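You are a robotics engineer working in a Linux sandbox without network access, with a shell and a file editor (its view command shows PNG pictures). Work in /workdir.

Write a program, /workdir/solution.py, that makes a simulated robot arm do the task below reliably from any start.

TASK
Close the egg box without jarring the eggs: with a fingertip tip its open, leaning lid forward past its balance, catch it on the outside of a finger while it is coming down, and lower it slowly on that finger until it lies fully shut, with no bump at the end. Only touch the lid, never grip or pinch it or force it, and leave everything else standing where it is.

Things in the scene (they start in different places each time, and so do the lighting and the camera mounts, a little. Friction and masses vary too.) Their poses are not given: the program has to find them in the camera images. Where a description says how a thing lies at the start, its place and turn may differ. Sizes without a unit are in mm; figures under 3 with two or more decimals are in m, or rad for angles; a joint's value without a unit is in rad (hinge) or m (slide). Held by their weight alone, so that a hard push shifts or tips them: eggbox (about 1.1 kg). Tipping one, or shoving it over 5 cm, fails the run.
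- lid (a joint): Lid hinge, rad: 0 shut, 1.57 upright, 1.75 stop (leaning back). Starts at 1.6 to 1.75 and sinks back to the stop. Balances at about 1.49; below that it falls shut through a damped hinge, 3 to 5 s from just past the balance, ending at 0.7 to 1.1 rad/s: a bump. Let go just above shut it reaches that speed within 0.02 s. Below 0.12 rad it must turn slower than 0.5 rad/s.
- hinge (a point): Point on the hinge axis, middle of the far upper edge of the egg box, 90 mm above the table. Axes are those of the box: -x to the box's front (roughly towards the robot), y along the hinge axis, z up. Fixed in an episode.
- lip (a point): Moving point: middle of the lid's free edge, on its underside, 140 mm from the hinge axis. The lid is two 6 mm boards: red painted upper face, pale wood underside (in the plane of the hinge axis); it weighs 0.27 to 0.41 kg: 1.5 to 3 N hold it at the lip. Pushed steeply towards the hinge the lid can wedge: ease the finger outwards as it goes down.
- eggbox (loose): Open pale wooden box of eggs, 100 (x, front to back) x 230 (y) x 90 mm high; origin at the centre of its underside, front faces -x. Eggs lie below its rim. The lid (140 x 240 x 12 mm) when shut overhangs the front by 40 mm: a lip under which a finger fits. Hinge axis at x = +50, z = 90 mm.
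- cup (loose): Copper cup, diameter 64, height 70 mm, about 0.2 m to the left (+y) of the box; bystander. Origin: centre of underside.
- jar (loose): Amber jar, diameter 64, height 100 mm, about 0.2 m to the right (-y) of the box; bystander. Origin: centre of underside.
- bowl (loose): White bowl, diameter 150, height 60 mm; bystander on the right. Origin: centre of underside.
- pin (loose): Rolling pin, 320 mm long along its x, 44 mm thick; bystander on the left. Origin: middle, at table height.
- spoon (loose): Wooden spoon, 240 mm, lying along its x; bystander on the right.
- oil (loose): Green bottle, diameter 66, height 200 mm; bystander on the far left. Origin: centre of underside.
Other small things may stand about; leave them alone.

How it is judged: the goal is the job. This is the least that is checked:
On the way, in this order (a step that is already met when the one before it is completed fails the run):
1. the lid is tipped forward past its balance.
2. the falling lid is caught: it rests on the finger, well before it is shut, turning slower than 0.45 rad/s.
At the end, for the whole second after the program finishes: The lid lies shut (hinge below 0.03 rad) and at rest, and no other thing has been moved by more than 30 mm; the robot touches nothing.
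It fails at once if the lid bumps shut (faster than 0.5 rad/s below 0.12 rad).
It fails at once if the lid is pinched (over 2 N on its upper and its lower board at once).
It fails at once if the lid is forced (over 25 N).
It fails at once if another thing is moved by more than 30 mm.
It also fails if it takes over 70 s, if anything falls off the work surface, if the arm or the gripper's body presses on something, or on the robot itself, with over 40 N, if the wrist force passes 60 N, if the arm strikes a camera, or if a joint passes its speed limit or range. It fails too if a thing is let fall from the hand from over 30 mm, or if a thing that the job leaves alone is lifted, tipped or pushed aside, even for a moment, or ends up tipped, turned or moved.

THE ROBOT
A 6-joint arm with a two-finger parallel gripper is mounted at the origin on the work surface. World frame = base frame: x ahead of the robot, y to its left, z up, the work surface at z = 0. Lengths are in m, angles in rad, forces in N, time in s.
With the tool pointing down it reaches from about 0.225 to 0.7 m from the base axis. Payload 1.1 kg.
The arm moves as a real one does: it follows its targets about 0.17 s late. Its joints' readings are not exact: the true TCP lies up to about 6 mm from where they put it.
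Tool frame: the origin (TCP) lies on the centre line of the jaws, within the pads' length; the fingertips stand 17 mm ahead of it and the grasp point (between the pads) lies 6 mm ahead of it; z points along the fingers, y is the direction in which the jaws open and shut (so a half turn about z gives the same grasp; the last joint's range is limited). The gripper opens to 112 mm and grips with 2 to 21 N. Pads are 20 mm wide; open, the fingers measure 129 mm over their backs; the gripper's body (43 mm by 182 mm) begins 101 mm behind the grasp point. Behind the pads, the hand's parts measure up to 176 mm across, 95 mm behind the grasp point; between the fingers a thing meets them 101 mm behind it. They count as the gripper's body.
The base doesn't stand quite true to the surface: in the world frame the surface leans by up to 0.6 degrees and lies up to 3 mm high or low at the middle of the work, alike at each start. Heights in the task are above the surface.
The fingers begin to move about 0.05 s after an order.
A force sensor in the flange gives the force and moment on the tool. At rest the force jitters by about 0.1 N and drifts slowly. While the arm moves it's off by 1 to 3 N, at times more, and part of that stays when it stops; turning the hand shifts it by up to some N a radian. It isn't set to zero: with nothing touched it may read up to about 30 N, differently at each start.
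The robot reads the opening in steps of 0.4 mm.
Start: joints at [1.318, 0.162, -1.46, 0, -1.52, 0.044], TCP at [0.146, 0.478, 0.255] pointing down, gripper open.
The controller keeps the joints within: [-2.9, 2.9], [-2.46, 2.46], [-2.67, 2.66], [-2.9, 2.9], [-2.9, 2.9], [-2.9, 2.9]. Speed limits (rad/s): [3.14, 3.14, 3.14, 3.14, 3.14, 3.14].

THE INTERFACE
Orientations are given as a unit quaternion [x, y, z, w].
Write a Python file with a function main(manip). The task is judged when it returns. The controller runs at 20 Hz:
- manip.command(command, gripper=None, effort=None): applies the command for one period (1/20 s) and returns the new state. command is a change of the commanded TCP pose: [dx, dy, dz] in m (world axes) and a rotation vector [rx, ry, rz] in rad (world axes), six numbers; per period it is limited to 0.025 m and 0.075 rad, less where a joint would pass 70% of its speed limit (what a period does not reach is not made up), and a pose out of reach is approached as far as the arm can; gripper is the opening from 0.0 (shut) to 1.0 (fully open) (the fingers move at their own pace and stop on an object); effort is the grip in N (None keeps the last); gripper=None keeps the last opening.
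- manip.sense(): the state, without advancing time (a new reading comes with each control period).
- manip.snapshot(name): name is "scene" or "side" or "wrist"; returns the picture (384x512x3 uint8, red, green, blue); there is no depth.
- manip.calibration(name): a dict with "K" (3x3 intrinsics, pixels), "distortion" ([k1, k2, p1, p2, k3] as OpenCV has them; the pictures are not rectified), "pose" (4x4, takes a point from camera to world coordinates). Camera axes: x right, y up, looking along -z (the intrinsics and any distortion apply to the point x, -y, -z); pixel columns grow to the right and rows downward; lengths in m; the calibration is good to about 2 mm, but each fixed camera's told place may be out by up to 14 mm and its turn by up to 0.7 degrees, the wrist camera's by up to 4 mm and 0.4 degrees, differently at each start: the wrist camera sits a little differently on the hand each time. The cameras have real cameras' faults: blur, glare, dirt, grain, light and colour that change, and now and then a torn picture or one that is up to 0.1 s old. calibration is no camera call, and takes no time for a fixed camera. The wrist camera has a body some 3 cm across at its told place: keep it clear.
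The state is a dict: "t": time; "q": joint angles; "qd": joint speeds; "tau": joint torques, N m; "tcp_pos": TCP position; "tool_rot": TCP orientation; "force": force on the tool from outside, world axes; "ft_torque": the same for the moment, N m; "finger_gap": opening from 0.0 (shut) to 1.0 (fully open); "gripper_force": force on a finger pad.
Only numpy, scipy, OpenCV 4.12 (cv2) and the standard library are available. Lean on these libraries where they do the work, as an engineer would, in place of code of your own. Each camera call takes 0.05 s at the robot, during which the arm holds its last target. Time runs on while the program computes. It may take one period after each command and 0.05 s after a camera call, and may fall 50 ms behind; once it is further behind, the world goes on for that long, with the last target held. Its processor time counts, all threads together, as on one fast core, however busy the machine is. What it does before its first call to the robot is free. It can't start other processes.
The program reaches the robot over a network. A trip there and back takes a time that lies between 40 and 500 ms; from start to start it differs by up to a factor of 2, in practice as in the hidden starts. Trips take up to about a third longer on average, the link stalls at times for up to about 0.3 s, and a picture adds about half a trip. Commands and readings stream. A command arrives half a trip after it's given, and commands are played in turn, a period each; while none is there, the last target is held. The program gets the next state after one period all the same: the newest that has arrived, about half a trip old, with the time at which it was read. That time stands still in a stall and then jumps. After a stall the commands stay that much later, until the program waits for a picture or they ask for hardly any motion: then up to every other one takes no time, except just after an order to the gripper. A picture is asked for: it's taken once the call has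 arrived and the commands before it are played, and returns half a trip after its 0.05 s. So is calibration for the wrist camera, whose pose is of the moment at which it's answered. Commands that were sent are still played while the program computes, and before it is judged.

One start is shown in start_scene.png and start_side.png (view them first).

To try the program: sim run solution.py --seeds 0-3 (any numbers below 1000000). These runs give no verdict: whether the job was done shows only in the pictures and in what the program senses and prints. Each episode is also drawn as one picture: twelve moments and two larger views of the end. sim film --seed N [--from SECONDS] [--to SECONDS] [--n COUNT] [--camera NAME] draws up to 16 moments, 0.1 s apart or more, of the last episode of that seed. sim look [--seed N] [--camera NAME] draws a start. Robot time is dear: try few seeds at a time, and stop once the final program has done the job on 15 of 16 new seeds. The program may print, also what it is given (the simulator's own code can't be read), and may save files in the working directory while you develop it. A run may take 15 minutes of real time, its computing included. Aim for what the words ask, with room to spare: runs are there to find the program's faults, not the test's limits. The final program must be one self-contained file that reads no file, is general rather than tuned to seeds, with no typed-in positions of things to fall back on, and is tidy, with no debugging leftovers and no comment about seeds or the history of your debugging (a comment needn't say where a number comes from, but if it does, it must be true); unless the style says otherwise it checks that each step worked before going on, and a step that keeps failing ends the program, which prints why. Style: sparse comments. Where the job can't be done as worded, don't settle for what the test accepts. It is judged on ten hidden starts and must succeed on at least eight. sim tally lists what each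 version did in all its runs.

View /workdir/start_scene.png

View /workdir/start_side.png

```bash
cd /workdir; ls -la; sim --help; sim run --help; sim look --help; sim film --help; nproc; python3 -c "import cv2, scipy, matplotlib; print(cv2.__version__)"
```

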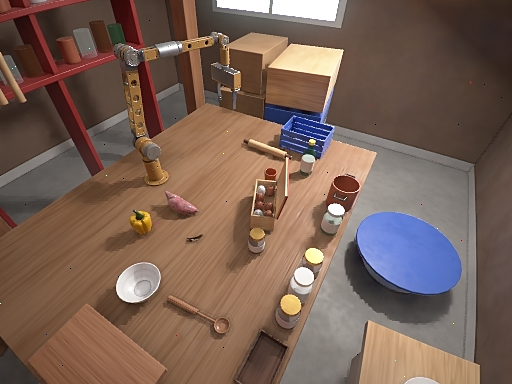

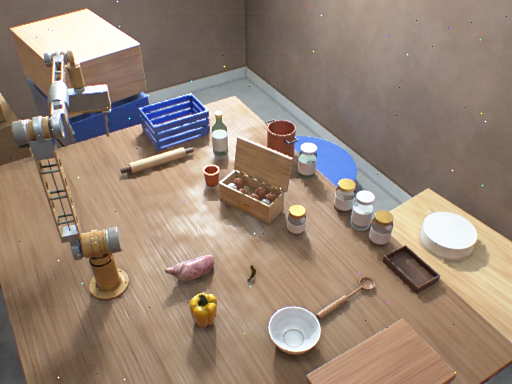

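```text
total 580
drwxr-xr-x  3 agent agent   4096 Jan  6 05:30 .
drwxr-xr-x 23 root  root    4096 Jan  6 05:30 ..
drwxr-xr-x  2 agent agent   4096 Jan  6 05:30 pics
-rw-r--r--  1 agent agent 267792 Jan  1  1970 start_scene.png
-rw-r--r--  1 agent agent 310917 Jan  1  1970 start_side.png
usage: sim [-h] {run,look,film,tally} ...

positional arguments:
  {run,look,film,tally}

options:
  -h, --help            show this help message and exit
usage: sim run [-h] [--seeds SEEDS] [--film] program

positional arguments:
  program

options:
  -h, --help     show this help message and exit
  --seeds SEEDS
  --film
usage: sim look [-h] [--seed SEED] [--camera CAMERA]

options:
  -h, --help       show this help message and exit
  --seed SEED
  --camera CAMERA
usage: sim film [-h] [--seed SEED] [--from START] [--to STOP] [--n N]
                [--camera CAMERA]

options:
  -h, --help       show this help message and exit
  --seed SEED
  --from START
  --to STOP
  --n N
  --camera CAMERA
4
Traceback (most recent call last):
  File "<string>", line 1, in <module>
    import cv2, scipy, matplotlib; print(cv2.__version__)
    ^^^^^^^^^^^^^^^^^^^^^^^^^^^^^
ModuleNotFoundError: No module named 'matplotlib'
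```

```bash
cd /workdir; for s in 1 2 3; do sim look --seed $s; done; sim look --seed 1 --camera wrist; ls pics; sim tally
```

```text
picture: /workdir/pics/look_1.png
picture: /workdir/pics/look_2.png
picture: /workdir/pics/look_3.png
picture: /workdir/pics/look_4.png
look_1.png
look_2.png
look_3.png
look_4.png
no runs yet
```

View /workdir/pics/look_1.png

View /workdir/pics/look_2.png

View /workdir/pics/look_3.png

View /workdir/pics/look_4.png

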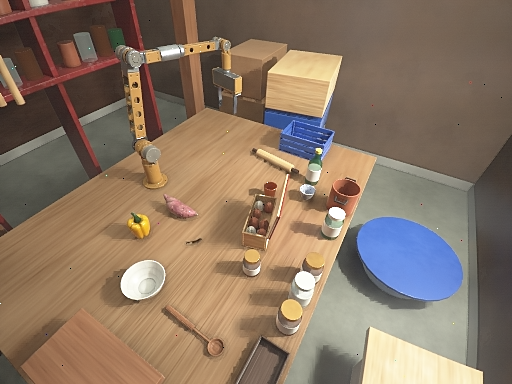

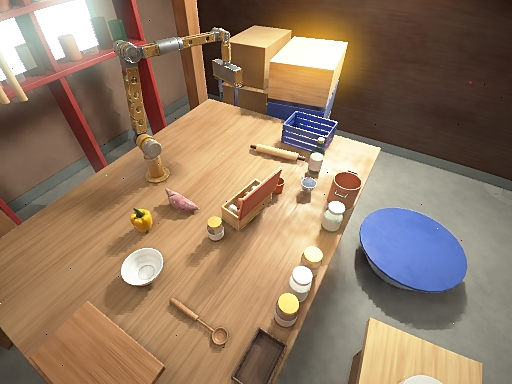

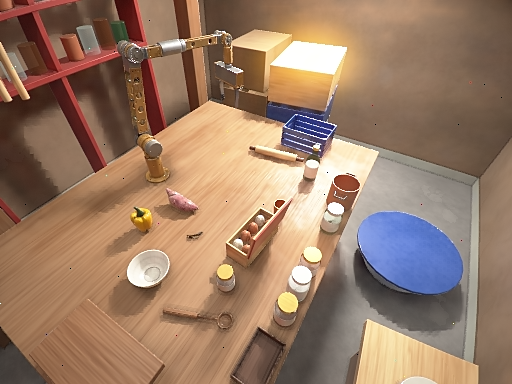

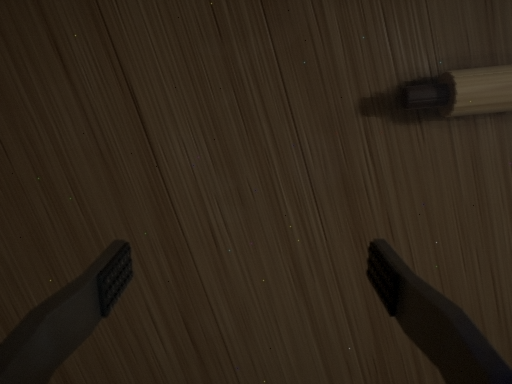

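```bash
mkdir -p /workdir/dev/data; cd /workdir; cat > dev/probe0.py <<'E'
import numpy as np, pickle
from scipy.spatial.transform import Rotation as R
np.set_printoptions(precision=4, suppress=True)
def main(m):
    s=m.sense(); print(s)
    d={}
    for n in ("scene","side","wrist"):
        c=m.calibration(n); print(n,c); d[n]=(m.snapshot(n),c); print(m.sense()['t'])
    T=np.eye(4);T[:3,:3]=R.from_quat(s['tool_rot']).as_matrix();T[:3,3]=s['tcp_pos']
    print(T); print(np.linalg.inv(T)@np.array(d['wrist'][1]['pose']))
    log=[]
    for c in ([0.004,0,0.004,0,0,0],[0.006,-0.006,0,0,-0.02,0],[0,-0.006,0,0.02,0,0.03]):
        for i in range(20):
            log.append(m.command(c,gripper=0.0,effort=5))
    for i in range(15): log.append(m.command([0]*6))
    d['w2']=(m.snapshot('wrist'),m.calibration('wrist')); d['log']=log
    pickle.dump(d,open('/workdir/dev/data/p0.pkl','wb'))
E
sim run dev/probe0.py --seeds 1
```

```text
seed 1: ran (5.87 s)
  peaks (forces smoothed over 0.04 s; joint_speed as a share of its limit): {'wrist_N': 1.71, 'joint_speed': 0.53}
  printed:
    {'t': 0.0, 'q': array([ 1.3172,  0.1615, -1.46  ,  0.0029, -1.5198,  0.0438]), 'qd': array([-0.0001,  0.    , -0.0002, -0.0001, -0.006 ,  0.0008]), 'tau': array([  0.0801, -11.9144,   9.0958,  -0.4909,  -0.0593,   0.0594]), 'tcp_pos': array([0.1457, 0.4784, 0.2553]), 'tool_rot': array([ 0.8041,  0.5945, -0.0008, -0.0012]), 'force': array([ 0.4195, -4.6935, -1.8673]), 'ft_torque': array([-0.0366,  0.0238, -0.0437]), 'gripper_force': 0.0, 'finger_gap': 1.0010752688172042}
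    scene {'K': array([[260.848,   0.   , 240.532],
           [  0.   , 259.776, 197.212],
           [  0.   ,   0.   ,   1.   ]]), 'distortion': array([ 0.023, -0.038,  0.   ,  0.   ,  0.   ]), 'pose': array([[ 0.8514, -0.3693,  0.3726,  0.9271],
           [ 0.5244,  0.5837, -0.6199, -0.667 ],
           [ 0.0114,  0.7231,  0.6906,  0.8851],
           [ 0.    ,  0.    ,  0.    ,  1.    ]])}
    0.1167
    side {'K': array([[488.7147,   0.    , 253.7827],
           [  0.    , 488.576 , 193.5693],
           [  0.    ,   0.    ,   1.    ]]), 'distortion': array([0., 0., 0., 0., 0.]), 'pose': array([[ 0.855 ,  0.3588, -0.3746, -0.096 ],
           [-0.5182,  0.5605, -0.6459, -1.0937],
           [-0.0218,  0.7464,  0.6652,  1.2564],
           [ 0.    ,  0.    ,  0.    ,  1.    ]])}
    0.3
    wrist {'K': array([[390.2987,   0.    , 256.2893],
           [  0.    , 390.2987, 194.5933],
           [  0.    ,   0.    ,   1.    ]]), 'distortion': array([0., 0., 0., 0., 0.]), 'pose': array([[ 0.9565,  0.2806,  0.0794,  0.1697],
           [-0.2916,  0.9226,  0.2525,  0.5526],
           [-0.0023, -0.2647,  0.9643,  0.4126],
           [ 0.    ,  0.    ,  0.    ,  1.    ]])}
    0.525
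    [[ 0.2932  0.9561 -0.0027  0.1457]
     [ 0.9561 -0.2932  0.0011  0.4784]
     [ 0.0002 -0.0029 -1.      0.2553]
     [ 0.      0.      0.      1.    ]]
    [[ 0.0016  0.9643  0.2649  0.0781]
     [ 1.     -0.0014 -0.001   0.0007]
     [-0.0006  0.2649 -0.9643 -0.1572]
     [ 0.      0.      0.      1.    ]]
seed 1 drawn, picture: /workdir/pics/film_1_1.png
1 run
```

```bash
cd /workdir; cat > dev/kin.py <<'E'
import pickle, numpy as np, cv2
from scipy.spatial.transform import Rotation as R
from scipy.optimize import least_squares
np.set_printoptions(precision=4, suppress=True, linewidth=150)
d=pickle.load(open('dev/data/p0.pkl','rb'))
L=d['log']
for s in L[::4]: print(round(s['t'],3),s['q'],s['tcp_pos'],s['force'],round(s['finger_gap'],3))
def fk(q,p,sg):
    T=np.eye(4)
    def tr(v):
        M=np.eye(4);M[:3,3]=v;return M
    def ro(a,x):
        M=np.eye(4);M[:3,:3]=R.from_euler(a,x).as_matrix();return M
    return tr([0,0,p[0]])@ro('z',q[0])@tr([p[1],p[2],0])@ro('y',sg[0]*q[1])@tr([p[3],0,p[4]])@ro('y',sg[1]*q[2])@tr([p[5],0,p[6]])@ro('z',sg[2]*q[3])@ro('y',sg[3]*q[4])@ro('z',sg[4]*q[5])@tr([0,0,p[7]])
import itertools
res=[]
for sg in itertools.product([1,-1],repeat=5):
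    def f(p):
        return np.concatenate([np.r_[fk(s['q'],p,sg)[:3,3]-s['tcp_pos'],(R.from_matrix(fk(s['q'],p,sg)[:3,:3]@R.from_euler('z',p[8]).as_matrix()).inv()*R.from_quat(s['tool_rot'])).as_rotvec()] for s in L[::5]])
    r=least_squares(f,[.2,0,0,0,.3,0,.3,.2,1.]); res.append((r.cost,sg,r.x))
res.sort(key=lambda x:x[0]); print(*res[:3],sep='\n')
cv2.imwrite('dev/a.png',cv2.resize(np.hstack([d['wrist'][0],d['w2'][0]])[...,::-1],None,fx=1.5,fy=1.5))
E
python3 dev/kin.py
```

View /workdir/dev/a.png

View /workdir/pics/film_1_1.png

```text
0.575 [ 1.3172  0.1615 -1.4599  0.0029 -1.5204  0.0438] [0.1457 0.4782 0.2554] [ 0.3517 -4.7534 -1.6101] 1.001
0.775 [ 1.3152  0.1616 -1.4494  0.0028 -1.532   0.037 ] [0.1467 0.4778 0.2599] [-0.2943 -3.4254 -3.3298] 0.899
0.958 [ 1.2892  0.1704 -1.4092  0.0009 -1.56    0.0112] [0.1609 0.4782 0.2732] [ 0.8739 -4.2999 -2.7679] 0.681
1.175 [ 1.2561  0.1876 -1.3542  0.0003 -1.5993 -0.0187] [0.1786 0.4781 0.2886] [-0.1012 -3.4716 -2.4343] 0.422
1.375 [ 1.2264  0.206  -1.2973  0.0001 -1.6383 -0.0476] [0.1948 0.4782 0.3041] [ 0.7261 -3.9773 -1.6286] 0.183
1.575 [ 1.1975  0.2271 -1.2359  0.0001 -1.6789 -0.0764] [0.2108 0.4782 0.32  ] [ 0.5135 -3.7233 -2.7712] 0.007
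1.775 [ 1.1711  0.2366 -1.198  -0.0151 -1.6973 -0.1046] [0.2294 0.4752 0.332 ] [-0.4488 -3.4947 -2.1759] 0.004
1.975 [ 1.1494  0.191  -1.2518 -0.0763 -1.6665 -0.1313] [0.2519 0.4534 0.3354] [ 0.2567 -3.7042 -1.3801] 0.004
2.175 [ 1.1276  0.1338 -1.3283 -0.1459 -1.6117 -0.1549] [0.2757 0.4296 0.3359] [ 0.687  -3.1236 -1.7536] 0.004
2.367 [ 1.1046  0.0807 -1.4013 -0.2106 -1.5548 -0.1741] [0.2982 0.4069 0.336 ] [-0.2479 -4.0226 -1.2416] 0.004
2.558 [ 1.0787  0.0288 -1.4746 -0.2745 -1.493  -0.1906] [0.3208 0.3842 0.3361] [-0.9032 -3.1682 -1.6816] 0.004
2.775 [ 1.0384 -0.0412 -1.5654 -0.3212 -1.4089 -0.2316] [0.3423 0.3585 0.3357] [-1.6292 -4.0091 -0.3661] 0.004
2.975 [ 0.9622 -0.1514 -1.6655 -0.2531 -1.3092 -0.3903] [0.3462 0.3343 0.3364] [-1.4863 -4.126  -1.6417] 0.004
3.175 [ 0.8495 -0.2564 -1.7504 -0.1209 -1.2264 -0.6159] [0.3463 0.3098 0.3362] [ 0.0969 -4.7202 -1.1034] 0.004
3.375 [ 0.7006 -0.3367 -1.811   0.0616 -1.184  -0.896 ] [0.3459 0.2854 0.3358] [ 0.3154 -4.6262 -2.3687] 0.004
3.575 [ 0.519  -0.3828 -1.8474  0.2764 -1.1984 -1.2129] [0.346  0.2612 0.3354] [ 1.2709 -3.8577 -2.456 ] 0.004
3.767 [ 0.3543 -0.3928 -1.8629  0.4442 -1.2535 -1.4696] [0.348  0.2389 0.335 ] [ 0.6386 -2.9902 -3.8816] 0.004
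3.967 [ 0.3165 -0.3938 -1.8662  0.4884 -1.2679 -1.5335] [0.3479 0.2359 0.3361] [ 1.7349 -4.1767 -2.7319] 0.004
4.167 [ 0.3149 -0.3944 -1.8687  0.4962 -1.2685 -1.5408] [0.3468 0.2371 0.3357] [ 1.2611 -3.909  -3.3428] 0.004
(np.float64(0.0003494579198026306), (1, -1, 1, -1, 1), array([ 0.1949,  0.0214, -0.021 , -0.0202,  0.3877, -0.0023,  0.4363,  0.3021,  3.1416]))
(np.float64(0.9499337779652047), (1, 1, -1, 1, 1), array([ 0.1001,  0.2011, -0.021 ,  0.5761,  0.4759,  0.0083,  0.2567,  0.2919,  3.1975]))
(np.float64(1.5887442910319098), (1, -1, -1, -1, 1), array([ 0.2416, -0.0275, -0.0209,  0.1094, -0.0504,  0.1771,  0.4397, -0.2871,  3.1775]))
```

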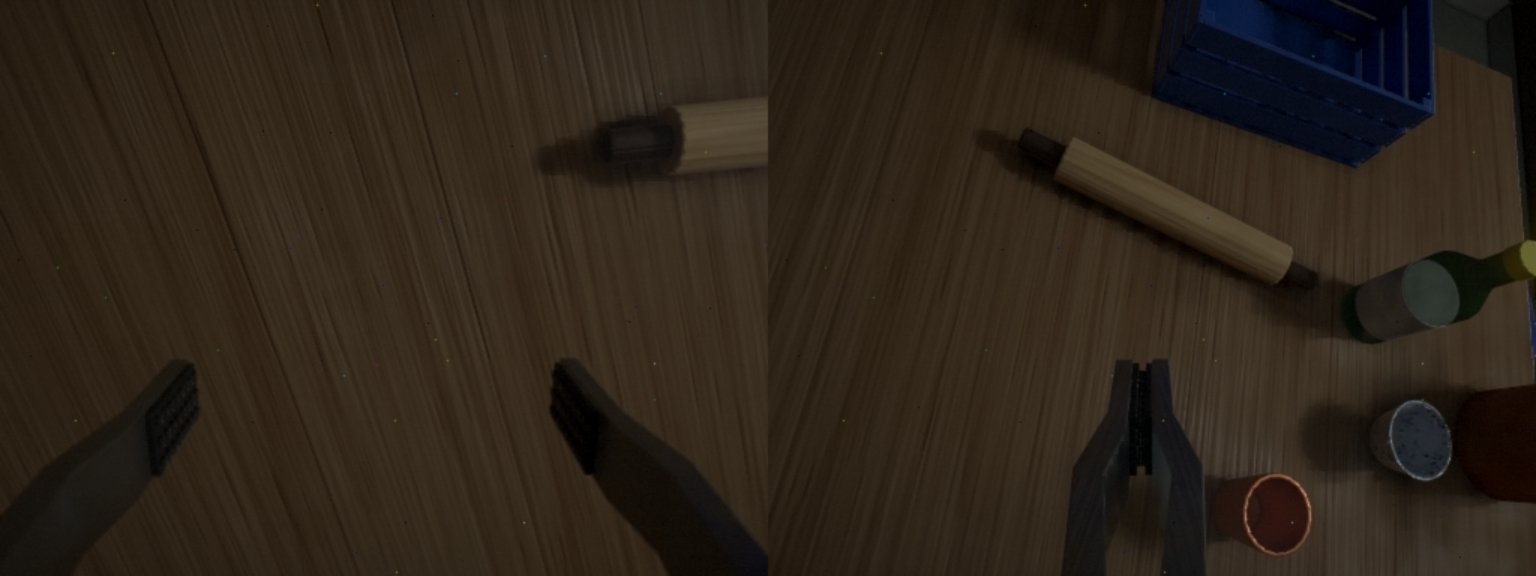

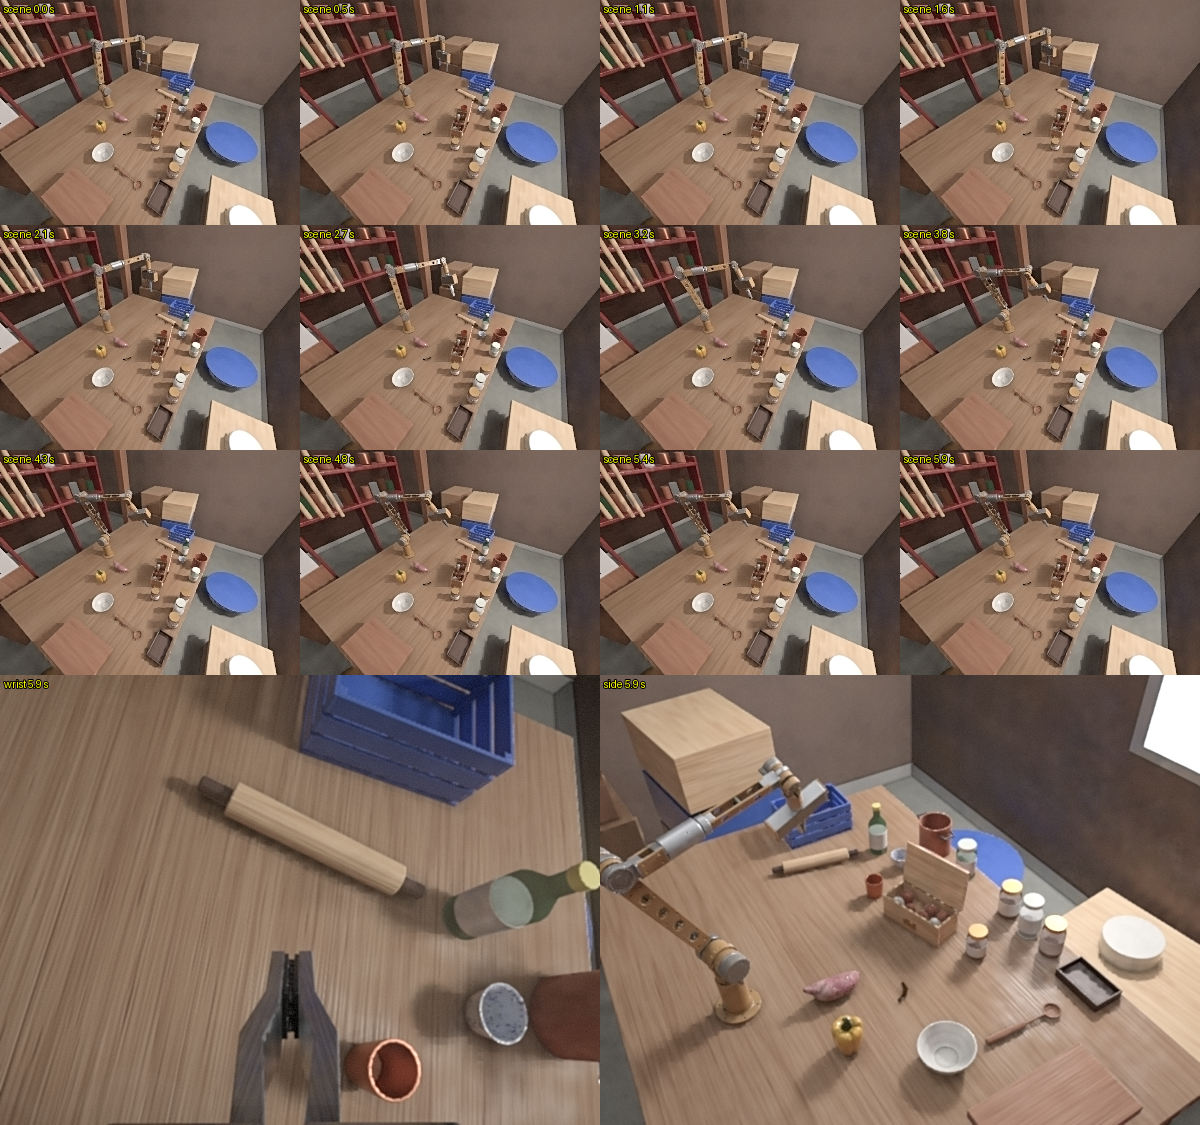

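```bash
cd /workdir; cat > dev/kin.py <<'E'
import pickle, numpy as np, cv2
from scipy.spatial.transform import Rotation as R
from scipy.optimize import least_squares
np.set_printoptions(precision=4, suppress=True, linewidth=150)
d=pickle.load(open('dev/data/p0.pkl','rb'))
L=d['log']
def tr(v):
    M=np.eye(4);M[:3,3]=v;return M
def ro(a,x):
    M=np.eye(4);M[:3,:3]=R.from_euler(a,x).as_matrix();return M
def fk(q,p):
    return tr([0,0,p[0]])@ro('z',q[0])@tr([p[1],p[2],0])@ro('y',q[1])@tr([p[3],0,p[4]])@ro('y',-q[2])@tr([p[5],0,p[6]])@ro('z',q[3])@tr([p[8],p[9],0])@ro('y',-q[4])@tr([p[10],0,0])@ro('z',q[5])@tr([0,0,p[7]])@ro('z',np.pi)
def f(p):
    return np.concatenate([np.r_[fk(s['q'],p)[:3,3]-s['tcp_pos'],(R.from_matrix(fk(s['q'],p)[:3,:3]).inv()*R.from_quat(s['tool_rot'])).as_rotvec()] for s in L])
r=least_squares(f,[.2,0,0,0,.3,0,.3,.2,0,0,0]); print(r.cost,r.x,np.abs(r.fun.reshape(-1,6)).max(0))
def bp(c,uv,z):
    n=cv2.undistortPoints(np.array([[uv]],float),c['K'],c['distortion'])[0,0]
    P=c['pose'];v=P[:3,:3]@[n[0],-n[1],-1];return P[:3,3]+v*(z-P[2,3])/v[2]
c=d['scene'][1]
for n,a,b in (('start',(251,217),(256,180)),('s1',(243,235),(258,195)),('s2',(222,208),(252,180)),('s3',(226,245),(261,208))):
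    print(n,bp(c,a,.09),bp(c,b,.09))
for n,uv in (('potato',(180,204)),('pepper',(140,222)),('chili',(194,238))): print(n,bp(c,uv,.03))
s=L[-1];T=np.eye(4);T[:3,:3]=R.from_quat(s['tool_rot']).as_matrix();T[:3,3]=s['tcp_pos']
c=d['w2'][1];P=np.linalg.inv(T)@c['pose'];print(P)
im=d['w2'][0]; cv2.imwrite('dev/a.png',cv2.resize(np.clip(im[224:,176:336,::-1]*3.,0,255).astype(np.uint8),None,fx=6,fy=6,interpolation=cv2.INTER_CUBIC))
for uv in [(232,240),(267,240),(230,268),(271,268),(204,312),(290,308),(199,383),(292,383),(249,316)]:
    v=P[:3,:3]@[(uv[0]-256.3)/390.3,-(uv[1]-194.6)/390.3,-1]; print(uv,P[:3,3]+v*(0.010-P[0,3])/v[0])
E
python3 dev/kin.py
```

View /workdir/dev/a.png

```text
8.395785222389007e-19 [ 0.1973  0.      0.0145 -0.      0.3835  0.      0.4384  0.2982 -0.     -0.0365 -0.    ] [0. 0. 0. 0. 0. 0.]
start [ 0.5961 -0.0307  0.09  ] [0.498 0.187 0.09 ]
s1 [ 0.6165 -0.1274  0.09  ] [0.5565 0.1004 0.09  ]
s2 [ 0.4668 -0.0517  0.09  ] [0.4819 0.1768 0.09  ]
s3 [ 0.5875 -0.2007  0.09  ] [0.6063 0.0364 0.09  ]
potato [ 0.2544 -0.087   0.03  ]
pepper [ 0.183  -0.2609  0.03  ]
chili [ 0.4324 -0.2057  0.03  ]
[[ 0.0018  0.9647  0.2633  0.0783]
 [ 1.     -0.0017 -0.0005  0.0005]
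 [ 0.      0.2633 -0.9647 -0.1571]
 [ 0.      0.      0.      1.    ]]
(232, 240) [ 0.01   -0.0107  0.0129]
(267, 240) [0.01   0.0056 0.0129]
(230, 268) [ 0.01   -0.0098 -0.0165]
(271, 268) [ 0.01    0.0064 -0.0164]
(204, 312) [ 0.01   -0.0159 -0.0478]
(290, 308) [ 0.01    0.0115 -0.0454]
(199, 383) [ 0.01   -0.0132 -0.0786]
(292, 383) [ 0.01    0.0092 -0.0785]
(249, 316) [ 0.01   -0.0017 -0.05  ]
```

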